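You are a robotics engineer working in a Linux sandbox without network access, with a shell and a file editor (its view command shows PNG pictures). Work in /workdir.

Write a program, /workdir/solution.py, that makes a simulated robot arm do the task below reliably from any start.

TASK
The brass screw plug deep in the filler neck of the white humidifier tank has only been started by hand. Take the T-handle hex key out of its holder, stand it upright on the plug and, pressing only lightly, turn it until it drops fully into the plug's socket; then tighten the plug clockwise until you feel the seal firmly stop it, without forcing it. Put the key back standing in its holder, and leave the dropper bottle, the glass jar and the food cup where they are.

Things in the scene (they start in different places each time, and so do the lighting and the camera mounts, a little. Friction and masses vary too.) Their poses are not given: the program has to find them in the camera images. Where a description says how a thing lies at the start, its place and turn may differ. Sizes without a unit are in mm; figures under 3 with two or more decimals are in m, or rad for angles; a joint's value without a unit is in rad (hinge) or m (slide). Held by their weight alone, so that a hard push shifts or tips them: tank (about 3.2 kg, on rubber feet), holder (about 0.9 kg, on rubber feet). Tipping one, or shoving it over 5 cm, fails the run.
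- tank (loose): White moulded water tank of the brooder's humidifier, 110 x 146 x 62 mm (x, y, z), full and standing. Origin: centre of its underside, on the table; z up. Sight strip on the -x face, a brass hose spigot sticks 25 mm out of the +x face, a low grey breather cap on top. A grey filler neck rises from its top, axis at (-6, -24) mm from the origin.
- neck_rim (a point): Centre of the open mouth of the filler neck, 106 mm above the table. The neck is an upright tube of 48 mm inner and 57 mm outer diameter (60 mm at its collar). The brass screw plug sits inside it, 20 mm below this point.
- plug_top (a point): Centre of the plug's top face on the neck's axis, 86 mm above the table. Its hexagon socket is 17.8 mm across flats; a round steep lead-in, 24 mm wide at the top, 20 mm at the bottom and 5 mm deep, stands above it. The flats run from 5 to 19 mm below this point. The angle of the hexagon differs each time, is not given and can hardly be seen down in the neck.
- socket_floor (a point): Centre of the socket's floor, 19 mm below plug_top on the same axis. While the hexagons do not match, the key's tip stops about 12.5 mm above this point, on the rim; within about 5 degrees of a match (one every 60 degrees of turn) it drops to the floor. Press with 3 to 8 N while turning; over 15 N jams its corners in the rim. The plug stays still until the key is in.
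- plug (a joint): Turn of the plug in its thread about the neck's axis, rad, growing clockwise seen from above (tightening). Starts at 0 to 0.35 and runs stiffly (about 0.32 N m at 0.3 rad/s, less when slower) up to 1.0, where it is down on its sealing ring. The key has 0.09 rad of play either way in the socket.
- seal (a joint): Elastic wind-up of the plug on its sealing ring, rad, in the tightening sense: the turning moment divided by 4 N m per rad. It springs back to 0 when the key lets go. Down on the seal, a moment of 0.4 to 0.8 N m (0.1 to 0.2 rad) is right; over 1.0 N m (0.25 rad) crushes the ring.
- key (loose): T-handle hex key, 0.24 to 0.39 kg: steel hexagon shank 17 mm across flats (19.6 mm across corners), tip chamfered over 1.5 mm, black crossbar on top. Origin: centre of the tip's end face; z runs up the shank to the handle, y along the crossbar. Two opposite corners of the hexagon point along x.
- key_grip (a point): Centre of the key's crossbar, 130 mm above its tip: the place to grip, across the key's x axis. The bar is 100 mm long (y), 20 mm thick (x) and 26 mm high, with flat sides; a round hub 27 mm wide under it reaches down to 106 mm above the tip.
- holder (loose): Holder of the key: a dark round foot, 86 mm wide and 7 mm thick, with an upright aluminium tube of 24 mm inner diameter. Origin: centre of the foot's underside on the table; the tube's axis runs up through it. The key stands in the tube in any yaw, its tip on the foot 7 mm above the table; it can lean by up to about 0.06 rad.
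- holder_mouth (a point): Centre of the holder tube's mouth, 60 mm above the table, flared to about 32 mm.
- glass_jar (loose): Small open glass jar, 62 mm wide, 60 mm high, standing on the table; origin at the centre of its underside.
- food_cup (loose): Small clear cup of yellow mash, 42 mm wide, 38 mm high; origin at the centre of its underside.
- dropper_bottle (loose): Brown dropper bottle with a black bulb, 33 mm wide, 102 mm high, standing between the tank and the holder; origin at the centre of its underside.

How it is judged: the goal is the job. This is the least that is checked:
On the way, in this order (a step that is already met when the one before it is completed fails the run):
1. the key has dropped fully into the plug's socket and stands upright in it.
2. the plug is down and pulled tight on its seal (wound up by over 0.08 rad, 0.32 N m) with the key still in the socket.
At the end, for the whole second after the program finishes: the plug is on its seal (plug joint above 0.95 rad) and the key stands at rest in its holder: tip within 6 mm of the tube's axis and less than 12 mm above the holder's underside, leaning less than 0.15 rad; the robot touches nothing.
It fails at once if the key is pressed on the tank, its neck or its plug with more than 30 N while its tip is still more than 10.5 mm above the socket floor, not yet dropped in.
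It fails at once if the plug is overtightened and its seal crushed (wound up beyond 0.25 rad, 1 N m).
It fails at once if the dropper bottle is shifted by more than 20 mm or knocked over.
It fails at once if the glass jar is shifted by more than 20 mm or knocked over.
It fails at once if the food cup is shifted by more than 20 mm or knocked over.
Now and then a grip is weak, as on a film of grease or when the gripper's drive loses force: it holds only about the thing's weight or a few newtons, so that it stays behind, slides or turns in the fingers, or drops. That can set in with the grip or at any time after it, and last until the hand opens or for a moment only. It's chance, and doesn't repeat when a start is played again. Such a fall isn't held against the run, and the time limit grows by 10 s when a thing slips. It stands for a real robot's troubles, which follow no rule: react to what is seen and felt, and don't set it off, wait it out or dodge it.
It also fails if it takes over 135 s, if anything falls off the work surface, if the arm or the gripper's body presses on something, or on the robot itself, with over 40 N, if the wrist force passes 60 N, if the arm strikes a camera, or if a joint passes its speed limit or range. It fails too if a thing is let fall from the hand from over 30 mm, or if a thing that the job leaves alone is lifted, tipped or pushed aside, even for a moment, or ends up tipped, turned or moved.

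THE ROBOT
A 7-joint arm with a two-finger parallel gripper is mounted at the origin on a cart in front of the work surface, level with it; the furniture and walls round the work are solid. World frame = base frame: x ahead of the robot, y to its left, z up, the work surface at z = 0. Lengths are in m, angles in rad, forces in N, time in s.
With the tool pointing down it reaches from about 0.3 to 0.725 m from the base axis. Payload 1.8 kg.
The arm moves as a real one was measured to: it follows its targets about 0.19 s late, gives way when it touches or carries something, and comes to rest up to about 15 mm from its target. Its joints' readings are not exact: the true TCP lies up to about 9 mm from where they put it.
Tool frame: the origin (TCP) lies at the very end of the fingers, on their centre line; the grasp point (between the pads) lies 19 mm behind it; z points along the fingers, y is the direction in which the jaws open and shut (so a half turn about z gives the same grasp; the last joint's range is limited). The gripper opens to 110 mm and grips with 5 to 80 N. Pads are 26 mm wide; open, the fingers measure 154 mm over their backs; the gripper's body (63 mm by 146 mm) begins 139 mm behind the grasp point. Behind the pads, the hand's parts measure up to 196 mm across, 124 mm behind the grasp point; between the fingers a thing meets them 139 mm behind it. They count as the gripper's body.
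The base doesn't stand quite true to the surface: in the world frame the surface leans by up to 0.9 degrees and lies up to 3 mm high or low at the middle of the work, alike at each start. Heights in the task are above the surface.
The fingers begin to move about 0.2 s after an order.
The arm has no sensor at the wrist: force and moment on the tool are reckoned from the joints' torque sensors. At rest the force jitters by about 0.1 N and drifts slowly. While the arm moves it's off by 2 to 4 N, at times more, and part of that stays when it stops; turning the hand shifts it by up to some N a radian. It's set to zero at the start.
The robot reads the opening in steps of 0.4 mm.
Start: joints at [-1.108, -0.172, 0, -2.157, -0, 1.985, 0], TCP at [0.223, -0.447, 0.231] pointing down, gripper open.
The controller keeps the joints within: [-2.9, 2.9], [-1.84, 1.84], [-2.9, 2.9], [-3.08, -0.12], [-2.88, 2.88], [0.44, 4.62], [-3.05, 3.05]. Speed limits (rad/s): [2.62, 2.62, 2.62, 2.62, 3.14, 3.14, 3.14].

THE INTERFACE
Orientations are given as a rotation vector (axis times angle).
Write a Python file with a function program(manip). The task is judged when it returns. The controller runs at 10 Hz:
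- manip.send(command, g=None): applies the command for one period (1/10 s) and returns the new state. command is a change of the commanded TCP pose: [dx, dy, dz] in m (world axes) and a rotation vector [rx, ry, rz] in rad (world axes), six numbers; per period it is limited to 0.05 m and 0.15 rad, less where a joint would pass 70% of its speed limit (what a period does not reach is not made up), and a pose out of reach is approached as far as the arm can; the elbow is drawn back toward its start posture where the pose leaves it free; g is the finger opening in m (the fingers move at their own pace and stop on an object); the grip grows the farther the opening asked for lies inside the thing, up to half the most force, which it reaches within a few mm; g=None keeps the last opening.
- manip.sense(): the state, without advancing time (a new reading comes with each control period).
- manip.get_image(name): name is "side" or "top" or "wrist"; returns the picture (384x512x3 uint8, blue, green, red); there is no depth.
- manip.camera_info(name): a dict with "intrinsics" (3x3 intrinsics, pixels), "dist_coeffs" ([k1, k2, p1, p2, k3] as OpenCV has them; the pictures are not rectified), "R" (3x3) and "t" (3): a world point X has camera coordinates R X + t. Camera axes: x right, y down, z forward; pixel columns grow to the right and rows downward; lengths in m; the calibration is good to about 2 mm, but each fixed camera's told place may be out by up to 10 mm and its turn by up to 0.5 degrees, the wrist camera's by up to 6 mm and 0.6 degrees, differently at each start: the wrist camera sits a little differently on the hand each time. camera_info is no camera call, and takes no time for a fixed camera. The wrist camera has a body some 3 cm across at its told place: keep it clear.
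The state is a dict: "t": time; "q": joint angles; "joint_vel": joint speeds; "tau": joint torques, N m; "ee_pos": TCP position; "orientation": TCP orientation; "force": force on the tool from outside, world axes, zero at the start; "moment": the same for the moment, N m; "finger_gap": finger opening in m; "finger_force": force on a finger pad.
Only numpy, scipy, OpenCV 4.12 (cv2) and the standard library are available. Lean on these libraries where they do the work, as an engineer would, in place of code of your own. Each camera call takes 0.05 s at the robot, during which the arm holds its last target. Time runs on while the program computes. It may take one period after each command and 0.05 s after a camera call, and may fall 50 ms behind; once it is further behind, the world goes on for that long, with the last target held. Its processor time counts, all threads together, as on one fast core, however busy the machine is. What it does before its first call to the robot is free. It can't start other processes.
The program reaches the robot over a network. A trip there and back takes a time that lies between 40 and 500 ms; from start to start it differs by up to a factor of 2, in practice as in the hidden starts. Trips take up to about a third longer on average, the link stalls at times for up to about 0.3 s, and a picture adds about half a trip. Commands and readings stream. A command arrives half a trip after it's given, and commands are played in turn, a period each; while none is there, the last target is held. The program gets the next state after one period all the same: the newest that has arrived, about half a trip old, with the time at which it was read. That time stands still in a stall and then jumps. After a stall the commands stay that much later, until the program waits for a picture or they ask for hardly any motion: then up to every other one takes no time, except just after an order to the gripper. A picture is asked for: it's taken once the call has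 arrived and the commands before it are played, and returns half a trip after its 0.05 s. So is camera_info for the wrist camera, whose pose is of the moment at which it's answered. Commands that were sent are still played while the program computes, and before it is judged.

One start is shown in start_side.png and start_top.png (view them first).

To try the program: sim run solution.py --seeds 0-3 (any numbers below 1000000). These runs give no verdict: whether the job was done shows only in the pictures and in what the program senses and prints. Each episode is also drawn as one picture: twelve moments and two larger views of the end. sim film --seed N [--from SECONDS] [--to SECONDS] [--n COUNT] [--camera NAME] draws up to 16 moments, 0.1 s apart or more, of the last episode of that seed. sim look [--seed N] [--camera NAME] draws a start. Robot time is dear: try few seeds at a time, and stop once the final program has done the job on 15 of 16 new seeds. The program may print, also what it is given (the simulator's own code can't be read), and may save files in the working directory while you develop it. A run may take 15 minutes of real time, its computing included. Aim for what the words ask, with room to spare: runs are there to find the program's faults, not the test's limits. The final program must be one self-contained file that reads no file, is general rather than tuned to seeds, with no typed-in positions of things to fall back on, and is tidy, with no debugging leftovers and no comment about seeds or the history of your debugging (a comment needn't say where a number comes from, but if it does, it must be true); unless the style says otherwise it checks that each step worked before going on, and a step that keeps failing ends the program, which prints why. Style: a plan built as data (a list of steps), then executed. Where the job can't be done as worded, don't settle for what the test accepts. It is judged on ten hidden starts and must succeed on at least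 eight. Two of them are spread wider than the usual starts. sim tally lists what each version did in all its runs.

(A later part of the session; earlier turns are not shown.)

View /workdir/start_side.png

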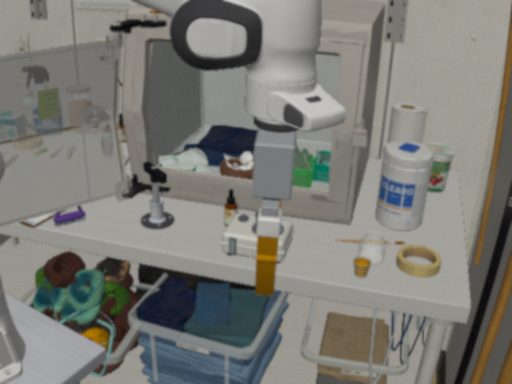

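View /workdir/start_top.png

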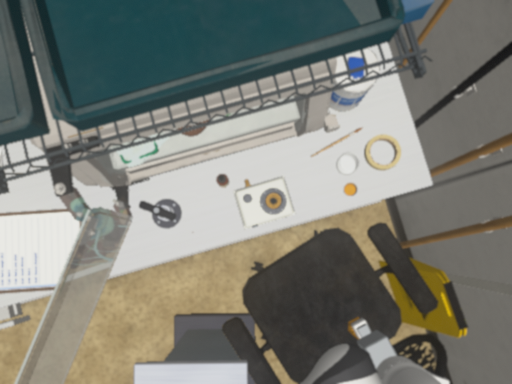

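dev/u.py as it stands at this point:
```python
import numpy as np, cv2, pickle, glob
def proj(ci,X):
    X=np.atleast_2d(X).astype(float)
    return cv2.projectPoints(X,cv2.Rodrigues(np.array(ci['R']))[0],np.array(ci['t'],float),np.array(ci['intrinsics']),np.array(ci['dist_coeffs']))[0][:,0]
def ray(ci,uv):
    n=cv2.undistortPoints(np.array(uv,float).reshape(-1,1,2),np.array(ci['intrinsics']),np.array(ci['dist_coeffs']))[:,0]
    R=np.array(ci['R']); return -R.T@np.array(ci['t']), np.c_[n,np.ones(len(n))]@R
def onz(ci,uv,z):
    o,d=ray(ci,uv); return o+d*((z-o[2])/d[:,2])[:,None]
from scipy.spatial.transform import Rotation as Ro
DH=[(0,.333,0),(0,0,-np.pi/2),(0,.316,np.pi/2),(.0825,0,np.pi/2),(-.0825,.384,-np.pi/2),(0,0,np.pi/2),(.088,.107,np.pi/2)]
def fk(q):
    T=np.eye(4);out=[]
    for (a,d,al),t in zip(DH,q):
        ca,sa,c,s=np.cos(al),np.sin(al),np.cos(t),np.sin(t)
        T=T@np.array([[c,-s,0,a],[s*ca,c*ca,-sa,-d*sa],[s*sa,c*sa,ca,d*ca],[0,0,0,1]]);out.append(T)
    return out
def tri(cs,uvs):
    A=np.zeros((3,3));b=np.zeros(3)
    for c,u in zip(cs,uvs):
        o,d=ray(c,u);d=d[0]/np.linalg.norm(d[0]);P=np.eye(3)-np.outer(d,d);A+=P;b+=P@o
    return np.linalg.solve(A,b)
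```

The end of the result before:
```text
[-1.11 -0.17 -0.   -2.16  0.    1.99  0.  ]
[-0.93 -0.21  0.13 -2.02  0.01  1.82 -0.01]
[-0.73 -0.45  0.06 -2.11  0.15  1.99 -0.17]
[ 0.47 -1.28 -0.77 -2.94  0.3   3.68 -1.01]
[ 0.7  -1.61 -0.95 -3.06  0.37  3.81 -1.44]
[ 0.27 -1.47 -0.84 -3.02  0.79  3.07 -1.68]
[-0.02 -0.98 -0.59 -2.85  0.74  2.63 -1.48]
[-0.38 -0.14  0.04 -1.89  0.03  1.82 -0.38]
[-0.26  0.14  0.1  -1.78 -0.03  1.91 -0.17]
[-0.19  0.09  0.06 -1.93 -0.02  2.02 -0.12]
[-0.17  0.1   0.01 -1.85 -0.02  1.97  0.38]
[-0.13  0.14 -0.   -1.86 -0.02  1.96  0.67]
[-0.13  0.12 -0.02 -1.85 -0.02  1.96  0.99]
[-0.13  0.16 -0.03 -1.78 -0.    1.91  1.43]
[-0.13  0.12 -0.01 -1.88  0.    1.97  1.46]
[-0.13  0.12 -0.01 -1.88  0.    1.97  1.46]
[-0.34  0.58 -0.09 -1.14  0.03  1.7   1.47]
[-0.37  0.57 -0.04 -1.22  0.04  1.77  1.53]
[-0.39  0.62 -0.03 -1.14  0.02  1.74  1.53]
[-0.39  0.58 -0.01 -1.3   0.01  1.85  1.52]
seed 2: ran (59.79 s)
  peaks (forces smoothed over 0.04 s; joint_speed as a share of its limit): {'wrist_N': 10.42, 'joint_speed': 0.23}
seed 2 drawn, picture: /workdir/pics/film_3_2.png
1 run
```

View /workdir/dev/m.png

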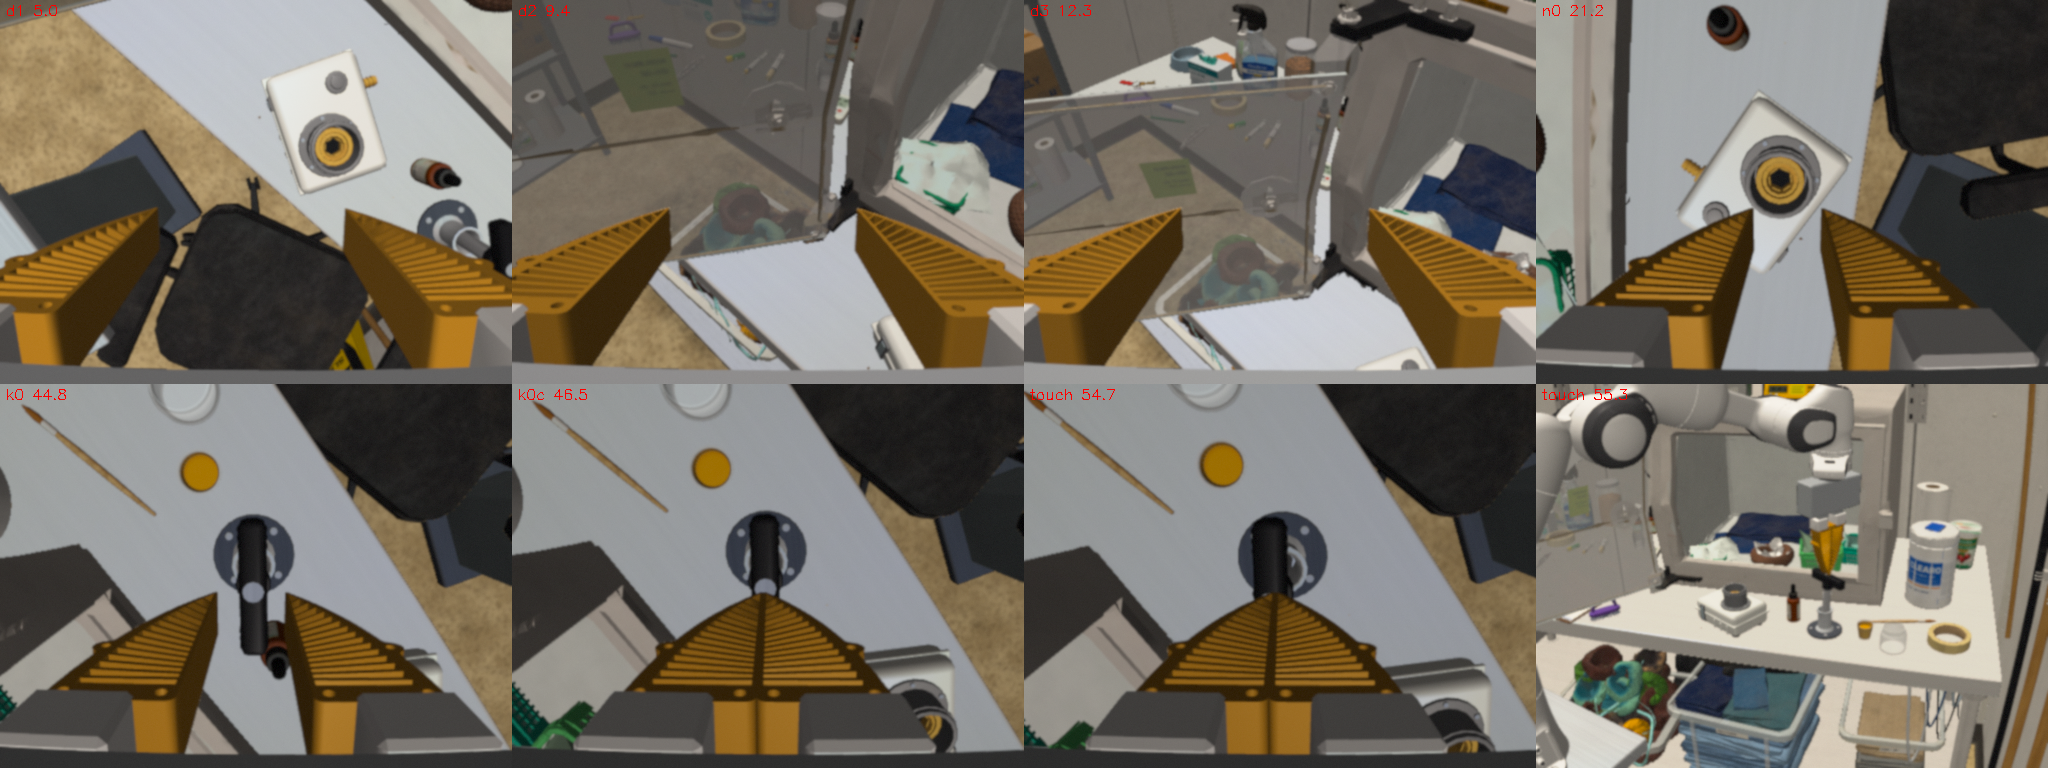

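```bash
cd /workdir; cat > dev/a3.py <<'E'
import sys; sys.path.insert(0,'/workdir/dev')
from u import *
np.set_printoptions(precision=4,suppress=True,linewidth=220)
log,ims=pickle.load(open('/workdir/dev/p2.pkl','rb'))
D={(t,n):(im,ci,s) for t,n,im,ci,s in ims}
cs=[D['d2','wrist'][1],D['d3','wrist'][1]]
print('note',tri(cs,[(645-512,80),(1168-1024,178)]),'knob',tri(cs,[(779-512,118),(1266-1024,198)]))
o,d=ray(cs[1],[(0,102),(160,86),(322,74),(322,18)]); n=np.array([.377,.926,0]); 
for off in (0,.01): print(o+d*(((np.array([.564,.16,0])-o)@n+off)/(d@n))[:,None])
sd=D['touch','side'][1]; o,d=ray(sd,[(0,66),(100,46)]); print(o+d*(((np.array([.564,.16,0])-o)@n)/(d@n))[:,None])
def jac(q):
    F=fk(q);p=F[-1][:3,3]+F[-1][:3,2]*.2413
    return np.array([np.r_[np.cross(f[:3,2],p-f[:3,3]),f[:3,2]] for f in F]).T
for i,l in enumerate(log):
    if l['tag'] in('go',) or (l['tag'] in('slow','key','mv','up','touch') and i%3): continue
    e=(Ro.from_rotvec(l['orientation'])*Ro.from_rotvec(l['cR']).inv()).as_rotvec()
    J=jac(l['q'])[:,[0,1,3,4,5,6]]; dq=np.linalg.solve(J,np.r_[l['ee_pos']-l['cp'],e])
    print(l['tag'],'%.2f'%l['t'],l['cp'],((l['ee_pos']-l['cp'])*1e3).round(1),(e*1e3).round(0),(dq*1e3).round(0),l['force'].round(1),l['moment'][2].round(2),l['tau'][[0,2,4,6]].round(2))
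E
python3 dev/a3.py
```

```text
note [0.408  0.2121 0.3289] knob [0.5281 0.2034 0.2363]
[[0.3124 0.2624 0.4306]
 [0.4427 0.2094 0.4301]
 [0.5854 0.1513 0.4281]
 [0.5785 0.1541 0.4833]]
[[0.3115 0.2736 0.4248]
 [0.4458 0.2189 0.4243]
 [0.593  0.159  0.4223]
 [0.5858 0.1619 0.4791]]
[[0.3322 0.2544 0.475 ]
 [0.5516 0.165  0.4766]]
rest0 19.42 [ 0.574 -0.089  0.2  ] [-14.9   2.9   4.2] [15. 13. 95.] [  -6.  -32.  -26.   15.  -23. -107.] [ 0.2 -1.  -0.5] 0.08 [ 0.9  -0.32  0.22  0.38]
rest0 19.50 [ 0.574 -0.089  0.2  ] [-13.2   3.3   2.1] [15. 14. 69.] [ -5. -26. -23.  15. -19. -79.] [ 0.6 -0.2 -0.5] 0.02 [ 0.43 -0.68  0.16  0.35]
rest0 19.62 [ 0.574 -0.089  0.2  ] [-11.4   3.5  -0.3] [15. 14. 40.] [ -4. -18. -21.  14. -15. -50.] [-1.3 -0.3  0.3] -0.01 [ 0.63 -0.43  0.14  0.3 ]
rest0 19.72 [ 0.574 -0.089  0.2  ] [-10.4   3.6  -1.6] [15. 15. 24.] [ -3. -14. -19.  14. -13. -33.] [-0.5 -0.9  0. ] 0.03 [ 0.86 -0.21  0.18  0.32]
rest0 19.82 [ 0.574 -0.089  0.2  ] [-9.8  3.5 -2.1] [15. 15. 15.] [ -3. -12. -17.  14. -12. -24.] [-0.3 -0.6 -0.2] 0.02 [ 0.73 -0.31  0.17  0.4 ]
rest0 19.92 [ 0.574 -0.089  0.2  ] [-9.6  3.5 -2.2] [14. 15. 11.] [ -3. -11. -16.  14. -12. -20.] [-0.4 -0.5 -0.2] 0.03 [ 0.72 -0.37  0.21  0.33]
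rest0 20.02 [ 0.574 -0.089  0.2  ] [-9.4  3.3 -2. ] [14. 15. 10.] [ -3. -11. -16.  14. -12. -19.] [-0.3 -0.4 -0.3] 0.02 [ 0.72 -0.4   0.19  0.34]
rest0 20.11 [ 0.574 -0.089  0.2  ] [-9.3  3.2 -1.9] [14. 14.  9.] [ -3. -11. -16.  13. -12. -18.] [-0.5 -0.5 -0.7] 0.02 [ 0.75 -0.38  0.23  0.33]
rest0 20.22 [ 0.574 -0.089  0.2  ] [-9.2  3.1 -1.8] [14. 14.  9.] [ -3. -11. -16.  13. -12. -18.] [-0.7 -0.5 -0.5] 0.02 [ 0.76 -0.36  0.21  0.34]
rest0 20.32 [ 0.574 -0.089  0.2  ] [-9.3  3.1 -1.8] [14. 14.  9.] [ -3. -11. -16.  13. -12. -17.] [-0.6 -0.3 -0.6] 0.02 [ 0.74 -0.38  0.24  0.35]
rest0 21.23 [ 0.574 -0.089  0.2  ] [-9.3  3.  -1.9] [13. 15.  9.] [ -3. -11. -16.  12. -12. -17.] [-0.6 -0.3 -0.9] 0.02 [ 0.75 -0.42  0.23  0.31]
dith5 21.33 [ 0.5832 -0.0816  0.2016] [-18.5  -4.4  -3.5] [ 2. 33. 27.] [-11. -17. -24.  -3. -27. -37.] [-0.6 -0.4 -0.7] 0.02 [ 0.76 -0.4   0.19  0.32]
dith5 21.44 [ 0.5648 -0.0964  0.1984] [-0.  10.4 -0.3] [ 24.  -4. -10.] [ 5. -5. -7. 27.  3.  4.] [-0.5 -0.5 -1. ] 0.02 [ 0.74 -0.41  0.24  0.34]
dith5 21.52 [ 0.5832 -0.0816  0.2016] [-18.5  -4.5  -3.4] [ 2. 33. 27.] [-11. -17. -24.  -3. -27. -37.] [-0.6 -0.5 -0.8] 0.01 [ 0.73 -0.41  0.26  0.31]
dith5 21.62 [ 0.5648 -0.0964  0.1984] [ 0.2 10.4 -0.2] [ 23.  -5. -11.] [ 5. -5. -7. 27.  3.  5.] [-0.7 -0.7 -0.9] 0.04 [1.36 0.15 0.67 0.41]
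dith5 21.73 [ 0.5832 -0.0816  0.2016] [-15.1  -3.4  -2.6] [ 1. 25. 20.] [ -9. -16. -22.  -3. -20. -27.] [-0.  -0.7 -0.1] 0.04 [ 0.63 -0.52  0.45  0.26]
dith5 21.83 [ 0.5648 -0.0964  0.1984] [ 3.5 10.5  0.5] [ 18. -11. -16.] [ 8. -3. -5. 22. 11. 14.] [-0.3 -1.  -0.8] 0.07 [ 0.68 -0.35  0.47  0.12]
dith5 21.93 [ 0.5832 -0.0816  0.2016] [-14.7  -5.1  -2.8] [-4. 25. 19.] [ -9. -15. -21.  -8. -18. -25.] [ 0.5 -1.5 -0.4] 0.09 [ 1.09 -0.11  0.66  0.25]
dith5 22.04 [ 0.5648 -0.0964  0.1984] [3.6 8.5 0.1] [ 15. -12. -18.] [ 6. -2. -5. 19. 12. 16.] [ 0.  -1.8 -0.9] 0.1 [1.57 0.47 0.69 0.14]
dith5 22.12 [ 0.5832 -0.0816  0.2016] [-14.6  -6.5  -3. ] [-6. 25. 18.] [-10. -14. -21. -10. -17. -23.] [ 0.8 -1.3 -0.3] 0.08 [1.26 0.02 0.88 0.26]
dith5 22.23 [ 0.5648 -0.0964  0.1984] [3.9 8.  0. ] [ 14. -12. -18.] [ 6. -2. -4. 17. 12. 17.] [ 0.3 -1.1 -0.3] 0.07 [ 0.89 -0.17  0.53 -0.02]
dith5 22.32 [ 0.5832 -0.0816  0.2016] [-14.3  -6.8  -3. ] [-8. 25. 18.] [-10. -14. -21. -12. -17. -22.] [ 0.6 -1.3  0. ] 0.07 [ 1.15 -0.08  0.95  0.32]
dith5 22.43 [ 0.5648 -0.0964  0.1984] [4.2 7.9 0. ] [ 13. -12. -18.] [ 7. -1. -4. 16. 13. 18.] [ 0.  -1.7 -0.5] 0.12 [1.25 0.11 0.57 0.03]
dith5 22.53 [ 0.5832 -0.0816  0.2016] [-14.1  -6.9  -3.1] [-9. 25. 18.] [ -9. -14. -20. -13. -16. -21.] [ 0.2 -1.8 -0.6] 0.13 [1.26 0.01 0.86 0.25]
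dith5 22.64 [ 0.5648 -0.0964  0.1984] [ 4.3  7.7 -0. ] [ 12. -12. -19.] [ 7. -1. -4. 15. 13. 19.] [-0.  -1.8 -0.6] 0.13 [1.63 0.46 0.8  0.14]
dith5 22.73 [ 0.574 -0.089  0.2  ] [-4.7  0.3 -1.5] [ 1.  6. -1.] [ -1.  -7. -12.   1.  -1.  -0.] [-0.1 -1.6 -0.1] 0.14 [1.32 0.16 0.96 0.23]
rest1 22.83 [ 0.574 -0.089  0.2  ] [-4.7  0.2 -1.6] [1. 6. 0.] [ -1.  -7. -12.   0.  -1.  -1.] [-0.5 -1.4 -0.5] 0.11 [1.37 0.29 0.65 0.03]
rest1 22.91 [ 0.574 -0.089  0.2  ] [-4.6 -0.  -1.6] [ 1.  6. -1.] [ -1.  -7. -12.  -0.  -1.  -0.] [-0.  -2.  -0.4] 0.1 [1.97 0.71 1.4  0.36]
rest1 23.02 [ 0.574 -0.089  0.2  ] [-4.6  0.1 -1.6] [0. 6. 0.] [ -1.  -7. -11.  -1.  -1.  -1.] [ 0.  -0.8  0.1] 0.11 [ 0.34 -0.76  0.26 -0.15]
rest1 23.14 [ 0.574 -0.089  0.2  ] [-4.8 -1.1 -1.8] [-0.  6. -1.] [ -3.  -6. -11.  -1.  -1.  -1.] [-0.3 -1.5  0.5] 0.1 [1.59 0.35 0.86 0.07]
rest1 23.23 [ 0.574 -0.089  0.2  ] [-4.8 -1.  -1.8] [-0.  6. -1.] [ -2.  -6. -11.  -1.  -1.  -1.] [-0.2 -1.2  0.5] 0.09 [1.25 0.04 0.91 0.07]
rest1 23.32 [ 0.574 -0.089  0.2  ] [-4.7 -0.5 -1.8] [-0.  6. -0.] [ -2.  -6. -11.  -1.  -1.  -1.] [-0.4 -1.2  0.3] 0.08 [ 1.04 -0.12  0.89  0.11]
rest1 23.43 [ 0.574 -0.089  0.2  ] [-4.6 -0.1 -1.8] [-0.  6.  1.] [ -1.  -6. -11.  -1.  -1.  -1.] [-0.6 -1.3  0.6] 0.08 [ 1.04 -0.15  0.87  0.1 ]
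rest1 23.54 [ 0.574 -0.089  0.2  ] [-4.6 -0.  -1.8] [-0.  6.  1.] [ -1.  -6. -11.  -1.  -1.  -1.] [-0.7 -1.4  0.7] 0.09 [ 1.24 -0.01  0.88  0.11]
mv 23.82 [ 0.559 -0.109  0.215] [ 10.4  19.7 -16.8] [-0.  6.  0.] [38. 40.  8. -3. 25. 39.] [-0.8 -1.4  0.7] 0.09 [1.28 0.04 0.9  0.13]
mv 24.13 [ 0.544 -0.129  0.23 ] [ 24.7  35.5 -31.5] [-1.  6. -6.] [69. 85. 27. -4. 51. 77.] [ 0.1 -0.1  0.5] 0.06 [-1.18 -1.63  0.75 -0.31]
mv 24.43 [ 0.559 -0.109  0.215] [  0.8 -10.9  -1. ] [ -5.  -1. -11.] [-16.   7.   6.  -5.   4.  -3.] [ 0.  -1.   0.1] 0.05 [-0.35  0.07  0.8  -0.18]
mv 24.73 [ 0.574 -0.089  0.2  ] [-20.8 -40.1  26.2] [-6. -7. -9.] [-74. -57.  -4.  -6. -44. -63.] [-0.1 -2.7  0.6] 0.13 [2.85 2.93 1.25 0.21]
rest2 24.83 [ 0.574 -0.089  0.2  ] [-21.2 -33.6  22.5] [-5.  0. -0.] [-63. -55. -10.  -6. -44. -61.] [-0.7 -2.2  1.1] 0.12 [2.76 2.89 1.3  0.48]
rest2 24.94 [ 0.574 -0.089  0.2  ] [-19.2 -22.3  15.8] [-3.  9.  6.] [-43. -45. -14.  -5. -40. -47.] [ 0.2 -1.7  0.5] 0.14 [1.71 1.84 1.2  0.51]
rest2 25.03 [ 0.574 -0.089  0.2  ] [-15.4 -12.    8.5] [-2. 13.  9.] [-23. -32. -16.  -4. -29. -31.] [ 0.2 -0.7 -0.7] 0.08 [0.19 0.49 1.   0.36]
rest2 25.13 [ 0.574 -0.089  0.2  ] [-11.8  -3.3   1. ] [-1. 16. 12.] [ -7. -18. -17.  -4. -17. -18.] [ 0.9 -0.  -0.3] 0.07 [-0.82 -0.41  0.9   0.36]
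rest2 25.23 [ 0.574 -0.089  0.2  ] [-10.1   0.6  -3.7] [ 0. 19. 13.] [ -0.  -9. -17.  -3. -11. -11.] [ 0.6  0.  -1.3] 0.06 [-0.6  -0.19  0.89  0.3 ]
rest2 25.32 [ 0.574 -0.089  0.2  ] [-9.7  0.8 -5. ] [ 0. 20. 12.] [  0.  -6. -16.  -3. -10. -11.] [ 0.  -1.  -1.8] 0.05 [-0.24  0.15  0.91  0.38]
rest2 25.43 [ 0.574 -0.089  0.2  ] [-9.   0.7 -4.3] [ 0. 19. 12.] [  0.  -6. -14.  -3. -10. -11.] [-0.5 -0.5 -1.1] 0.02 [-0.33 -0.07  0.88  0.33]
rest2 25.53 [ 0.574 -0.089  0.2  ] [-8.2  0.6 -3.4] [-0. 17. 12.] [  0.  -6. -13.  -3. -10. -11.] [-0.5 -0.6 -0.4] 0.04 [-0.1   0.06  0.9   0.36]
dith2.5 25.62 [ 0.586  -0.0793  0.2019] [-19.8  -9.1  -5. ] [-14.  41.  37.] [-10. -13. -22. -23. -29. -37.] [-0.5 -0.8 -0.8] 0.04 [-0.08  0.02  0.97  0.34]
dith2.5 25.71 [ 0.5853 -0.0798  0.2018] [-19.1  -8.7  -4.8] [-13.  39.  35.] [ -9. -13. -22. -22. -28. -35.] [-0.5 -0.7 -0.7] 0.04 [-0.07  0.04  0.93  0.38]
dith2.5 25.82 [ 0.5633 -0.0976  0.1983] [ 3.   9.2 -1.2] [12. -6. -9.] [10.  1. -2. 14.  8. 13.] [-0.5 -0.7 -0.8] 0.04 [-0.07 -0.02  0.94  0.37]
dith2.5 25.93 [ 0.5639 -0.0971  0.1984] [ 2.3  8.6 -1.3] [11. -5. -8.] [ 9.  1. -3. 13.  7. 12.] [-0.3 -0.7 -0.5] 0.05 [0.41 0.42 1.19 0.42]
dith2.5 26.02 [ 0.5834 -0.0814  0.2015] [-14.9  -7.   -3.8] [-12.  29.  23.] [ -7. -12. -19. -18. -19. -22.] [-0.2 -1.  -0.2] 0.04 [1.4  1.5  1.79 0.34]
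dith2.5 26.12 [ 0.5828 -0.0819  0.2014] [-10.3  -5.1  -2.1] [-11.  18.  13.] [ -4. -11. -16. -15. -11. -11.] [ 1.  -1.4 -0.3] 0.11 [0.43 0.6  1.25 0.29]
dith2.5 26.23 [ 0.5659 -0.0956  0.1987] [6.  7.7 0.3] [  7. -15. -16.] [10.  0. -2. 10. 16. 22.] [ 0.5 -1.  -0.1] 0.11 [-1.09 -0.94  0.16 -0.17]
dith2.5 26.33 [ 0.5665 -0.095   0.1988] [ 3.4  4.4 -0.8] [  4. -10. -11.] [ 6. -0. -4.  6. 13. 15.] [-0.7 -1.4 -1.4] 0.07 [ 0.51  0.9   0.65 -0.1 ]
dith2.5 26.43 [ 0.5808 -0.0835  0.2011] [-10.7  -7.2  -3.2] [-12.  19.  15.] [ -7.  -9. -16. -17. -10. -15.] [-0.5 -1.5 -1.3] 0.09 [1.64 1.88 1.73 0.43]
dith2.5 26.51 [ 0.5802 -0.084   0.201 ] [-9.  -5.4 -2.5] [-11.  16.  10.] [ -5.  -9. -15. -15.  -8.  -9.] [-0.2 -1.4 -1.2] 0.1 [1.09 1.32 1.58 0.33]
dith2.5 26.63 [ 0.5685 -0.0935  0.1991] [ 2.7  4.2 -0.6] [  2.  -8. -12.] [ 6. -1. -4.  4. 11. 16.] [-0.6 -2.2 -1.2] 0.16 [ 0.03  0.23  0.2  -0.12]
dith2.5 26.73 [ 0.5691 -0.093   0.1992] [ 1.7  2.8 -1. ] [ 2. -6. -9.] [ 4. -1. -5.  3. 10. 11.] [-0.8 -3.  -1.1] 0.18 [0.95 1.19 0.72 0.06]
dith2.5 26.83 [ 0.5782 -0.0856  0.2007] [-7.3 -4.4 -2.4] [-9. 12.  9.] [ -4.  -7. -13. -12.  -5.  -8.] [-0.6 -2.5 -0.7] 0.16 [1.85 2.08 1.65 0.48]
dith2.5 26.93 [ 0.5776 -0.0861  0.2006] [-6.6 -3.6 -2.2] [-8. 11.  7.] [ -3.  -7. -13. -11.  -4.  -6.] [-0.7 -2.3 -0.6] 0.17 [1.34 1.52 1.22 0.3 ]
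dith2.5 27.04 [ 0.574 -0.089  0.2  ] [-3.  -0.8 -1.7] [-4.  4.  0.] [ 0. -4. -9. -5.  2.  2.] [-0.9 -2.6 -0.8] 0.18 [ 0.41  0.63  0.49 -0.06]
rest3 27.14 [ 0.574 -0.089  0.2  ] [-3.  -0.8 -1.7] [-4.  4.  0.] [ 0. -4. -9. -5.  2.  2.] [-0.9 -2.5 -0.9] 0.17 [1.01 1.13 0.91 0.1 ]
rest3 27.23 [ 0.574 -0.089  0.2  ] [-3.  -0.7 -1.7] [-4.  4.  0.] [ 0. -4. -9. -5.  2.  2.] [-1.  -2.6 -0.5] 0.18 [1.62 1.78 1.4  0.39]
rest3 27.32 [ 0.574 -0.089  0.2  ] [-3.  -0.8 -1.6] [-4.  3.  0.] [ 0. -4. -9. -5.  2.  2.] [-1.  -2.7 -0.6] 0.17 [1.42 1.54 1.29 0.34]
rest3 27.43 [ 0.574 -0.089  0.2  ] [-3.  -0.8 -1.7] [-4.  4.  0.] [ 0. -4. -9. -5.  2.  2.] [-0.9 -2.6 -0.6] 0.18 [1.18 1.2  1.04 0.19]
rest3 27.52 [ 0.574 -0.089  0.2  ] [-3.  -0.8 -1.7] [-4.  4.  0.] [ 0. -4. -9. -5.  2.  2.] [-0.9 -2.9 -0.8] 0.18 [1.19 1.18 0.99 0.17]
rest3 27.64 [ 0.574 -0.089  0.2  ] [-3.  -0.8 -1.7] [-4.  4.  0.] [ 0. -4. -9. -5.  2.  2.] [-0.8 -2.6 -0.6] 0.17 [1.21 1.25 1.01 0.14]
rest3 27.73 [ 0.574 -0.089  0.2  ] [-3.  -0.8 -1.7] [-4.  4.  0.] [ 0. -4. -9. -5.  2.  2.] [-1.  -2.6 -0.7] 0.17 [1.19 1.13 1.03 0.17]
rest3 27.83 [ 0.574 -0.089  0.2  ] [-3.  -0.8 -1.7] [-4.  4.  0.] [ 0. -4. -9. -5.  2.  2.] [-0.9 -2.6 -0.6] 0.17 [1.23 1.17 1.01 0.15]
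slow 28.01 [ 0.574  -0.0881  0.2   ] [-3.  -1.6 -1.7] [-4.  4.  0.] [-1. -4. -9. -5.  2.  1.] [-0.8 -2.5 -0.7] 0.18 [1.24 1.1  1.05 0.2 ]
slow 28.34 [ 0.574  -0.0842  0.2   ] [-3.  -5.6 -1.7] [-4.  4.  0.] [-8. -2. -7. -5.  1. -6.] [-0.8 -2.7 -0.6] 0.17 [1.36 1.23 1.02 0.17]
slow 28.61 [ 0.574  -0.0788  0.2   ] [ -3.  -10.8  -1.6] [-4.  3.  0.] [-17.   0.  -3.  -5.   1. -15.] [-0.8 -2.6 -0.6] 0.17 [2.   1.85 1.1  0.24]
slow 28.93 [ 0.574  -0.0749  0.2   ] [ -2.5 -11.8  -1.7] [-4.  4.  6.] [-18.   2.  -1.  -5.   0. -22.] [-0.3 -2.2 -0.3] 0.16 [1.63 1.74 1.13 0.41]
slow 29.23 [ 0.574  -0.0741  0.2   ] [-1.8 -7.7 -1.7] [-4.  4. 10.] [-11.   2.  -1.  -5.   0. -19.] [-0.4 -2.7  0.2] 0.2 [1.85 2.17 1.17 0.51]
slow 29.53 [ 0.574 -0.076  0.2  ] [-1.3 -2.7 -1.6] [-4.  3. 11.] [ -3.   1.  -2.  -5.   1. -11.] [-0.8 -2.4  0.2] 0.16 [1.6  1.9  1.19 0.46]
slow 29.82 [ 0.574  -0.0799  0.2   ] [-1.3  1.5 -1.7] [-4.  4. 11.] [ 5. -0. -4. -5.  1. -4.] [-0.8 -2.3  0.2] 0.15 [1.41 1.56 1.15 0.46]
slow 30.14 [ 0.574  -0.0851  0.2   ] [-1.3  6.8 -1.7] [-4.  3. 11.] [14. -3. -7. -5.  2.  5.] [-0.9 -2.2  0.2] 0.15 [0.63 0.63 1.06 0.4 ]
slow 30.43 [ 0.574 -0.091  0.2  ] [-1.5 11.1 -1.7] [-4.  4.  8.] [ 21.  -5. -10.  -5.   2.  15.] [-0.7 -1.6  0.4] 0.11 [-0.3   0.03  0.99  0.17]
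slow 30.63 [ 0.574  -0.0965  0.2   ] [-2.  13.5 -1.7] [-5.  4.  3.] [ 25.  -7. -13.  -6.   3.  25.] [-1.  -1.4 -0. ] 0.1 [-0.47 -0.03  0.94  0.03]
slow 31.03 [ 0.574  -0.1009  0.2   ] [-3.  11.  -1.7] [-5.  4. -9.] [ 21. -10. -16.  -6.   3.  32.] [-0.2 -1.3 -0.1] 0.08 [-0.37  0.02  0.88 -0.21]
slow 31.32 [ 0.574  -0.1035  0.2   ] [-3.4 11.2 -1.7] [-5.  4. -9.] [ 21. -11. -18.  -6.   4.  33.] [ 0.4 -0.7 -0.2] 0.06 [-1.11 -0.69  0.82 -0.26]
slow 31.63 [ 0.5741 -0.1039  0.2   ] [-4.4  6.5 -1.8] [ -5.   4. -10.] [ 13. -12. -19.  -7.   4.  26.] [ 0.3  0.1 -0.7] 0.0 [-1.17 -0.81  0.8  -0.27]
slow 31.93 [ 0.576 -0.102  0.2  ] [-6.8  1.7 -2. ] [ -5.   4. -10.] [  4. -16. -25.  -7.   6.  17.] [ 0.3  0.3 -0.3] -0.01 [-1.28 -0.94  0.84 -0.31]
slow 32.24 [ 0.5794 -0.0986  0.2   ] [-10.5  -2.6  -2.2] [ -5.   5. -10.] [ -4. -24. -36.  -7.   8.   9.] [ 0.1  0.2 -0.5] -0.02 [-1.19 -0.7   0.82 -0.35]
slow 32.48 [ 0.5836 -0.0944  0.2   ] [-13.9  -6.8  -2.2] [ -6.   4. -10.] [-12. -33. -47.  -7.  11.   1.] [-0.5  0.2 -0.3] -0.02 [-0.35  0.16  0.83 -0.31]
slow 32.83 [ 0.587 -0.091  0.2  ] [-13.7  -9.9  -2.3] [-6.  2. -8.] [-17. -32. -47.  -7.  14.  -6.] [-0.8 -0.5 -0.2] 0.01 [ 0.73  1.14  0.98 -0.08]
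slow 33.11 [ 0.5889 -0.0891  0.2   ] [-11.3  -8.6  -2.5] [-6.  1. -1.] [-15. -28. -43.  -6.  15. -10.] [-0.9 -0.7  0.4] 0.04 [1.01 1.27 1.03 0.14]
slow 33.42 [ 0.5885 -0.089   0.2   ] [-6.5 -5.4 -2.7] [-6. -1.  5.] [ -8. -17. -30.  -6.  15. -11.] [-1.  -1.  -0.5] 0.05 [1.02 1.35 1.09 0.28]
slow 33.73 [ 0.5859 -0.089   0.2   ] [-1.6 -4.  -2.8] [-6. -2.  8.] [ -4.  -4. -14.  -6.  13. -10.] [-1.1 -1.1  0.2] 0.05 [1.11 1.48 1.08 0.29]
slow 34.03 [ 0.5815 -0.089   0.2   ] [ 2.9 -3.9 -2.9] [-6. -2.  8.] [-3.  9.  4. -6.  9. -9.] [-1.  -1.1  0.2] 0.06 [1.05 1.32 1.11 0.25]
slow 34.33 [ 0.576 -0.089  0.2  ] [ 8.4 -3.9 -2.8] [-6. -2.  8.] [-2. 26. 25. -6.  4. -7.] [-0.9 -1.2  0. ] 0.06 [0.87 1.09 1.14 0.32]
slow 34.62 [ 0.5701 -0.089   0.2   ] [13.8 -3.9 -3.4] [-6. -1.  8.] [-0. 43. 47. -6. -2. -6.] [-1.  -0.9  0.1] 0.04 [0.54 0.79 1.07 0.28]
slow 34.93 [ 0.5649 -0.089   0.2   ] [15.3 -3.3 -5.8] [-5.  5.  8.] [ 1. 55. 58. -6. -7. -5.] [-0.6 -1.6 -0.4] 0.12 [0.67 0.82 1.08 0.37]
slow 35.23 [ 0.561 -0.089  0.2  ] [13.  -2.3 -5.2] [-4.  7.  8.] [ 2. 50. 53. -6. -9. -4.] [ 0.3 -1.  -0.4] 0.08 [-0.06  0.15  1.01  0.27]
slow 35.54 [ 0.5591 -0.089   0.2   ] [ 8.8 -1.4 -4.7] [-4. 10.  8.] [  3.  39.  40.  -6. -10.  -3.] [ 0.4 -1.2 -0.8] 0.1 [-0.1   0.04  0.97  0.29]
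slow 35.83 [ 0.5595 -0.089   0.2005] [ 4.6 -0.8 -5.1] [-3. 12.  8.] [ 3. 29. 26. -6. -9. -3.] [ 1.4 -0.5 -0.4] 0.08 [-0.63 -0.47  0.99  0.23]
slow 36.12 [ 0.562 -0.089  0.203] [ 0.5 -0.5 -7.5] [-3. 13.  8.] [ 2. 19.  8. -6. -1. -4.] [ 1.3 -0.7 -0.7] 0.07 [-0.56 -0.44  1.    0.25]
slow 36.42 [ 0.5658 -0.089   0.2068] [ -3.3  -0.5 -11. ] [-3. 12.  8.] [  1.  10. -13.  -6.  12.  -5.] [ 0.9 -0.6 -0.8] 0.06 [-0.48 -0.29  1.    0.25]
slow 36.73 [ 0.5698 -0.089   0.2108] [ -6.8  -0.6 -13.8] [-4. 10.  8.] [ -0.  -0. -35.  -6.  25.  -6.] [ 0.6 -0.9 -0.6] 0.07 [-0.21 -0.09  1.04  0.25]
slow 37.03 [ 0.5729 -0.089   0.2139] [ -5.4  -1.3 -12.1] [-5.  0.  8.] [ -1.  -7. -41.  -6.  35.  -6.] [ 0.3 -0.8 -0.3] 0.07 [-0.07  0.17  1.03  0.26]
slow 37.31 [ 0.574 -0.089  0.215] [-2.5 -1.9 -8.4] [-7. -9.  8.] [ -1. -10. -37.  -6.  37.  -7.] [ 0.5  0.3 -0.3] -0.01 [-0.37 -0.18  0.98  0.16]
slow 37.59 [ 0.574  -0.089   0.2139] [-1.1 -2.2 -3.7] [ -7. -11.   8.] [ -1. -11. -27.  -6.  27.  -7.] [ 0.4 -0.2  0.2] 0.01 [-0.18  0.    1.02  0.19]
slow 37.93 [ 0.574  -0.089   0.2106] [-0.7 -2.2  0.6] [ -7. -11.   8.] [ -1. -13. -18.  -6.  17.  -7.] [ 0.6 -0.   0.3] 0.02 [-0.18  0.05  1.07  0.22]
slow 38.23 [ 0.574  -0.089   0.2057] [-0.8 -2.2  5.2] [ -7. -11.   8.] [ -1. -16. -10.  -6.   5.  -7.] [ 0.5 -0.5  0.2] 0.03 [-0.12  0.05  1.02  0.24]
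slow 38.53 [ 0.574 -0.089  0.2  ] [-1.3 -2.1  8.4] [-6. -6.  8.] [ -1. -16.   0.  -6.  -9.  -7.] [ 0.3 -0.5  0.6] 0.04 [0.04 0.16 1.02 0.27]
slow 38.83 [ 0.574  -0.089   0.1943] [-2.2 -2.  10.1] [-5.  1.  8.] [ -1. -13.  10.  -6. -22.  -7.] [0.5 0.2 0.9] -0.02 [-0.31 -0.22  1.04  0.2 ]
slow 39.12 [ 0.574  -0.089   0.1894] [-3.1 -1.8 10.6] [-4.  8.  8.] [ -1.  -9.  18.  -6. -34.  -7.] [0.4 0.1 0.4] 0.0 [-0.32 -0.22  1.03  0.17]
slow 39.44 [ 0.574  -0.089   0.1861] [-5.2 -1.5  8.5] [-3. 17.  8.] [ -1.  -5.  20.  -6. -41.  -7.] [ 0.2 -1.3  0.2] 0.09 [0.41 0.54 1.08 0.29]
slow 39.73 [ 0.574 -0.089  0.185] [-5.4 -1.4  5.1] [-2. 18.  8.] [ -1.  -2.  15.  -6. -34.  -7.] [-0.1 -1.7  0. ] 0.12 [0.61 0.79 1.09 0.34]
slow 40.04 [ 0.574 -0.089  0.185] [-5.5 -1.5  1.8] [-2. 19.  8.] [ -1.   1.   9.  -6. -27.  -7.] [-0.9 -1.2 -0.5] 0.06 [0.45 0.56 1.02 0.3 ]
key 40.33 [ 0.5746 -0.0905  0.185 ] [-6.2  0.1  0.8] [-2. 19. 14.] [  1.  -1.   4.  -6. -24. -10.] [-0.3 -1.4 -0.3] 0.09 [0.55 0.67 1.09 0.27]
key 40.62 [ 0.5834 -0.1123  0.1856] [-14.9  21.8   0.3] [-2. 19. 95.] [ 36. -37. -43.  -6. -11. -56.] [-0.3 -1.3 -0.3] 0.09 [0.39 0.52 1.07 0.35]
key 40.93 [ 0.6005 -0.1545  0.1866] [-31.6  60.2  -1.6] [ -1.  18. 227.] [  98. -104. -137.   -8.   16. -126.] [ 0.1  0.8 -1.2] -0.0 [-2.62 -2.04  0.96  0.35]
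key 41.24 [ 0.6212 -0.2058  0.1879] [-41.7  79.3  -2.3] [ -8.   9. 304.] [ 123. -166. -226.  -18.   55. -173.] [-0.5  0.9  0.1] -0.03 [-2.2  -1.79  1.35  0.32]
key 41.53 [ 0.64   -0.2525  0.1891] [-39.   76.2  -3.4] [-21.  -5. 310.] [ 114. -193. -281.  -32.  102. -186.] [ 0.5 -1.3 -0.7] 0.08 [-1.12 -1.02  1.76  0.49]
key 41.83 [ 0.652  -0.282   0.1898] [-32.1  56.1  -3.4] [-21.  -4. 238.] [  81. -175. -268.  -35.  107. -150.] [-0.7 -1.4 -0.6] 0.09 [-0.37 -0.83  1.8   0.43]
key 42.14 [ 0.6544 -0.288   0.19  ] [-16.9  19.2  -3.1] [-20.  -1. 100.] [  31.  -94. -156.  -28.   72.  -66.] [-1.1 -1.6  0.2] 0.1 [ 0.09 -0.87  1.8   0.4 ]
key 42.42 [ 0.6544 -0.288   0.19  ] [-7.  -0.8 -3.8] [-20.   1.  28.] [  7. -32. -63. -23.  38. -17.] [ 0.1 -1.3  0.7] 0.07 [ 0.07 -0.49  1.81  0.37]
key 42.73 [ 0.6544 -0.288   0.19  ] [-3.7 -3.5 -3.5] [-21.   2.  15.] [  4. -16. -37. -23.  28.  -5.] [-0.3 -1.3  1. ] 0.1 [-0.65  0.06  1.49  0.42]
key 43.03 [ 0.6577 -0.2851  0.1931] [-6.1 -4.8 -6. ] [-38.   2.  27.] [ 10. -32. -69. -40.  52.  -9.] [-1.1 -2.   0.6] 0.16 [-0.13  0.52  1.15  0.51]
key 43.33 [ 0.6577 -0.2851  0.1931] [-5.9 -3.6 -5.8] [-32.   2.  24.] [  8. -30. -65. -33.  47.  -9.] [-1.2 -2.   0.1] 0.17 [-0.09  0.77  1.48  0.49]
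key 43.61 [ 0.6577 -0.2851  0.1931] [-4.4 -3.3 -2.5] [-24.   3.  15.] [  5. -21. -41. -25.  28.  -4.] [-0.3 -1.   0.7] 0.07 [-0.57  0.55  1.54  0.36]
key 44.78 [ 0.6577 -0.2851  0.1931] [-2.6 -1.5 -3. ] [-15.  -1.  12.] [  4. -16. -35. -14.  26.  -6.] [-0.5 -1.6  0.3] 0.14 [-0.37  1.07  1.16  0.43]
key 45.08 [ 0.6577 -0.2851  0.1931] [-2.6 -1.4 -3. ] [-15.  -1.  12.] [  4. -16. -35. -14.  26.  -6.] [-0.6 -1.7  0.5] 0.11 [-0.42  1.08  1.12  0.44]
key 45.38 [ 0.6577 -0.2851  0.1931] [-2.2 -0.8 -3. ] [-13.  -2.  12.] [  4. -16. -35. -12.  25.  -6.] [-0.7 -1.5  0.4] 0.11 [-0.42  1.09  0.96  0.45]
key 46.47 [ 0.6577 -0.2851  0.1931] [-1.6  0.5 -3.1] [-7. -4. 11.] [  3. -16. -34.  -5.  25.  -8.] [-0.2 -1.8  0.1] 0.13 [-0.24  1.39  0.73  0.46]
touch 46.77 [ 0.6577 -0.2851  0.1901] [-1.6  0.5 -0. ] [-7. -4. 11.] [  3. -16. -28.  -6.  18.  -8.] [-0.2 -1.7  0.1] 0.13 [-0.29  1.38  0.72  0.46]
touch 47.08 [ 0.6577 -0.2851  0.1871] [-1.6  1.   2.2] [-5. -4. 11.] [  2. -16. -21.  -4.  11.  -8.] [-0.2 -1.9  0.1] 0.14 [-0.27  1.46  0.6   0.43]
touch 47.38 [ 0.6577 -0.2851  0.1841] [-2.   1.5  2.5] [-2. -1. 10.] [  2. -13. -15.  -2.   3.  -8.] [-0.1 -2.4  0.5] 0.17 [0.02 1.7  0.55 0.5 ]
touch 47.67 [ 0.6577 -0.2851  0.1811] [-2.3  2.   3. ] [ 0.  2. 10.] [  2. -10.  -8.  -1.  -4.  -8.] [-0.3 -2.1  0.4] 0.15 [-0.07  1.66  0.45  0.45]
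touch 47.98 [ 0.6577 -0.2851  0.1781] [-2.7  2.4  3.6] [3. 4. 9.] [  1.  -8.  -2.   1. -11.  -8.] [ 0.3 -1.4  0.4] 0.1 [-0.59  1.35  0.31  0.41]
touch 48.27 [ 0.6577 -0.2851  0.1751] [-3.1  2.7  4.1] [5. 7. 9.] [  1.  -5.   4.   1. -18.  -8.] [ 0.4 -1.7  0.2] 0.09 [-0.51  1.41  0.31  0.42]
touch 48.55 [ 0.6577 -0.2851  0.1721] [-3.6  2.9  4.8] [ 6. 10.  9.] [  1.  -3.  10.   1. -25.  -8.] [ 0.5 -1.9  0.9] 0.12 [-0.33  1.59  0.38  0.43]
touch 48.86 [ 0.6577 -0.2851  0.1691] [-4.3  3.1  5.2] [ 8. 14.  9.] [  1.  -0.  16.   1. -32.  -8.] [ 0.1 -1.8  0.3] 0.1 [-0.5   1.53  0.35  0.42]
touch 49.17 [ 0.6577 -0.2851  0.1661] [-5.2  3.4  5.3] [ 9. 17.  9.] [  1.   0.  18.   1. -37.  -8.] [ 0.2 -1.1 -0.1] 0.07 [-0.82  1.34  0.27  0.38]
touch 49.48 [ 0.6577 -0.2851  0.1631] [-5.2  3.4  5.3] [ 9. 17.  9.] [  1.   1.  18.   1. -37.  -8.] [-0.3 -1.4 -0.7] 0.11 [-0.55  1.59  0.37  0.44]
touch 49.77 [ 0.6577 -0.2851  0.1601] [-5.2  3.4  5.4] [ 9. 17.  9.] [  1.   0.  18.   1. -37.  -8.] [-0.3 -0.8 -0.5] 0.07 [-0.86  1.35  0.3   0.42]
touch 50.08 [ 0.6577 -0.2851  0.1571] [-5.2  3.4  5.3] [ 9. 17.  9.] [  1.   0.  18.   1. -37.  -8.] [-0.6 -0.8  0.1] 0.07 [-0.77  1.42  0.34  0.41]
touch 50.38 [ 0.6577 -0.2851  0.1541] [-5.2  3.4  5.2] [ 9. 17.  9.] [  1.   0.  17.   1. -37.  -8.] [-0.4 -0.4  0.5] 0.04 [-1.08  1.24  0.29  0.36]
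touch 50.67 [ 0.6577 -0.2851  0.1511] [-5.2  3.4  5.5] [ 9. 17.  9.] [  1.  -0.  18.   1. -37.  -8.] [-0.2 -0.9  0. ] 0.05 [-0.89  1.34  0.3   0.35]
touch 50.97 [ 0.6577 -0.2851  0.1481] [-5.2  3.3  5.6] [ 9. 17.  9.] [  1.  -0.  18.   1. -38.  -8.] [-0.3 -0.2  0.3] 0.02 [-1.2   1.09  0.25  0.38]
touch 51.27 [ 0.6577 -0.2851  0.1451] [-5.2  3.3  5.5] [ 9. 17.  9.] [  1.  -1.  17.   1. -37.  -8.] [-0.5  0.2  0.5] -0.0 [-1.45  0.93  0.23  0.33]
touch 51.58 [ 0.6577 -0.2851  0.1421] [-4.3  2.8  8.3] [ 8. 14.  9.] [  1.  -2.  21.   1. -40.  -7.] [-0.2  0.   2.2] 0.01 [-1.4   1.02  0.25  0.32]
touch 51.88 [ 0.6577 -0.2851  0.1391] [-3.3  2.4 11.1] [ 6. 12.  9.] [  0.  -4.  25.   1. -42.  -7.] [-1.   0.1  3.5] 0.02 [-1.27  1.14  0.24  0.34]
touch 52.17 [ 0.6577 -0.2851  0.1361] [-2.3  1.9 13.9] [5. 8. 9.] [  0.  -5.  29.   1. -44.  -7.] [-0.2  0.3  5.4] -0.01 [-1.56  0.94  0.17  0.26]
touch 52.48 [ 0.6577 -0.2851  0.1331] [-1.1  1.5 16.8] [4. 5. 8.] [  0.  -7.  33.   1. -46.  -7.] [-0.5  0.3  6.7] -0.0 [-1.39  1.04  0.21  0.3 ]
touch 52.77 [ 0.6577 -0.2851  0.1301] [ 0.1  1.  19.6] [2. 1. 8.] [  0.  -9.  37.   1. -48.  -7.] [-0.7 -0.2  8. ] 0.04 [-1.07  1.29  0.24  0.34]
hold 52.98 [ 0.6577 -0.2851  0.1291] [ 1.   0.7 20.5] [ 1. -1.  8.] [  0.  -9.  37.   1. -46.  -7.] [-1.1 -0.5  9.1] 0.07 [-0.83  1.48  0.25  0.39]
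hold 53.07 [ 0.6577 -0.2851  0.1291] [ 1.4  0.6 20.5] [ 1. -2.  8.] [  0.  -9.  37.   1. -44.  -7.] [-0.7 -0.5  9.2] 0.06 [-0.89  1.4   0.24  0.37]
hold 53.16 [ 0.6577 -0.2851  0.1291] [ 1.7  0.4 20.4] [ 0. -4.  8.] [  0. -10.  36.   1. -43.  -7.] [-0.8 -0.5  9.6] 0.07 [-0.93  1.39  0.24  0.4 ]
hold 53.27 [ 0.6577 -0.2851  0.1291] [ 2.3  0.2 20.4] [-0. -5.  8.] [  0. -10.  36.   1. -41.  -7.] [-0.9 -0.4  9.7] 0.06 [-0.92  1.4   0.23  0.39]
hold 53.35 [ 0.6577 -0.2851  0.1291] [ 2.5  0.1 20.4] [-1. -6.  8.] [  0. -10.  36.   1. -40.  -7.] [-1.  -0.3  9.9] 0.06 [-0.98  1.33  0.23  0.4 ]
hold 53.46 [ 0.6577 -0.2851  0.1291] [ 2.6  0.1 20.4] [-1. -6.  8.] [  0. -10.  36.   1. -40.  -7.] [-1.1 -0.2  9.7] 0.05 [-1.04  1.31  0.2   0.36]
hold 53.58 [ 0.6577 -0.2851  0.1291] [ 2.6  0.1 20.4] [-1. -6.  8.] [  0. -10.  36.   1. -40.  -7.] [-1.  -0.1  9.8] 0.06 [-1.03  1.34  0.21  0.38]
hold 53.67 [ 0.6577 -0.2851  0.1291] [ 2.6  0.1 20.4] [-1. -6.  8.] [  0. -10.  36.   1. -39.  -7.] [-0.9 -0.2  9.9] 0.05 [-1.    1.32  0.21  0.36]
hold 53.77 [ 0.6577 -0.2851  0.1291] [ 2.6  0.1 20.4] [-1. -6.  8.] [  0. -10.  36.   1. -40.  -7.] [-1.1 -0.3  9.8] 0.05 [-1.01  1.31  0.23  0.44]
hold 53.87 [ 0.6577 -0.2851  0.1291] [ 2.6  0.1 20.4] [-1. -6.  8.] [  0. -10.  36.   1. -39.  -7.] [-0.9 -0.4  9.7] 0.05 [-1.08  1.26  0.23  0.31]
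hold 54.74 [ 0.6577 -0.2851  0.1291] [ 2.6  0.1 20.4] [-0. -6.  8.] [  0. -10.  36.   2. -39.  -7.] [-1.1 -0.2  9.6] 0.06 [-0.97  1.33  0.23  0.4 ]
hold 55.31 [ 0.6577 -0.2851  0.1291] [ 2.6  0.1 20.4] [-0. -6.  8.] [  0. -10.  36.   2. -40.  -7.] [-0.9 -0.2  9.8] 0.06 [-0.99  1.33  0.17  0.37]
up 55.51 [ 0.6577 -0.2851  0.1296] [ 2.6  0.1 19.9] [-0. -6.  8.] [  0.  -9.  35.   2. -38.  -7.] [-1.1 -0.3  9.9] 0.06 [-0.96  1.35  0.18  0.4 ]
up 55.81 [ 0.6577 -0.2851  0.1322] [ 2.6  0.1 17.3] [-0. -6.  8.] [  0.  -8.  30.   2. -33.  -7.] [-1.2 -0.3  9.9] 0.06 [-0.95  1.33  0.19  0.38]
up 56.11 [ 0.6577 -0.2851  0.1366] [ 2.6  0.1 12.9] [-0. -6.  8.] [  1.  -5.  23.   2. -23.  -8.] [-1.1 -0.4  9.9] 0.05 [-0.97  1.36  0.17  0.35]
up 56.41 [ 0.6577 -0.2851  0.1421] [2.6 0.2 7.4] [-0. -6.  8.] [  1.  -2.  14.   2. -10.  -8.] [-1.1 -0.2  9.1] 0.06 [-0.95  1.36  0.22  0.37]
up 56.69 [ 0.6577 -0.2851  0.148 ] [2.7 0.2 1.8] [-1. -7.  8.] [ 1.  0.  4.  2.  3. -8.] [-0.9 -0.3  7. ] 0.05 [-1.01  1.37  0.21  0.4 ]
up 57.01 [ 0.6577 -0.2851  0.1532] [ 2.8 -0.  -3.2] [-1. -7.  8.] [ 1.  3. -5.  2. 14. -9.] [-1.  -0.5  4.5] 0.06 [-0.95  1.44  0.28  0.42]
up 57.31 [ 0.6577 -0.2851  0.1571] [ 3.  -0.2 -6.7] [-2. -7.  9.] [  1.   5. -10.   2.  23.  -9.] [-1.1 -0.5  2. ] 0.07 [-0.78  1.52  0.33  0.39]
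up 57.60 [ 0.6577 -0.2851  0.159 ] [ 3.2 -0.3 -8.2] [-2. -8.  9.] [  1.   6. -13.   2.  27.  -9.] [-1.2 -0.5  0.2] 0.06 [-0.83  1.45  0.31  0.39]
up 57.92 [ 0.6577 -0.2851  0.1591] [ 3.  -0.1 -7.9] [-2. -7.  9.] [  1.   6. -12.   2.  25.  -9.] [-0.9 -0.5 -0.8] 0.06 [-0.93  1.36  0.3   0.41]
up 58.18 [ 0.6577 -0.2851  0.1591] [ 3.1 -0.  -7.5] [-2. -7.  9.] [  1.   6. -11.   2.  24.  -9.] [-1.1 -0.2 -0.8] 0.06 [-0.93  1.35  0.3   0.39]
```

```bash
cd /workdir; cat > dev/a4.py <<'E'
import sys; sys.path.insert(0,'/workdir/dev')
from u import *
np.set_printoptions(precision=3,suppress=True,linewidth=220)
for f,a,b in (('p1',19,36),('p1',43,56),('p2',19,40),('p2',42,51)):
    log,ims=pickle.load(open(f'/workdir/dev/{f}.pkl','rb'))
    W=np.array([np.r_[l['force'],l['moment']] for l in log if a<l['t']<b])
    print(f,W.mean(0),W.std(0)); 
    for cols in ([0,1,2],[0,1,2,3,4]):
        A=np.c_[W[:,cols],np.ones(len(W))]; x=np.linalg.lstsq(A,W[:,5],rcond=None)[0]; print(x,(A@x-W[:,5]).std())
E
python3 dev/a4.py
```

```text
p1 [-0.09  -0.279 -0.312  0.057 -0.06   0.034] [0.764 0.874 0.565 0.041 0.077 0.05 ]
[ 0.033 -0.038  0.005  0.028] 0.02786145760026079
[ 0.039 -0.031  0.011  0.016 -0.151  0.023] 0.026519184226258343
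p1 [-0.392 -1.143 -0.445 -0.03  -0.135  0.092] [0.507 0.696 0.566 0.059 0.069 0.04 ]
[-0.026 -0.055 -0.006  0.016] 0.016502157097521248
[-0.029 -0.056 -0.008  0.213  0.03   0.023] 0.009496181446153568
p2 [-0.206 -1.103 -0.215  0.046 -0.084  0.076] [0.666 0.881 0.525 0.05  0.056 0.059]
[ 0.018 -0.069 -0.004  0.003] 0.014893079044412064
[ 0.018 -0.058  0.     0.335  0.043  0.004] 0.00850990483024989
p2 [-0.298 -1.406  0.291 -0.022 -0.057  0.104] [0.394 0.517 0.362 0.052 0.032 0.039]
[-0.026 -0.07  -0.004 -0.001] 0.010728207503529529
[-0.02  -0.063 -0.012  0.123  0.002  0.016] 0.0102063578932846
```

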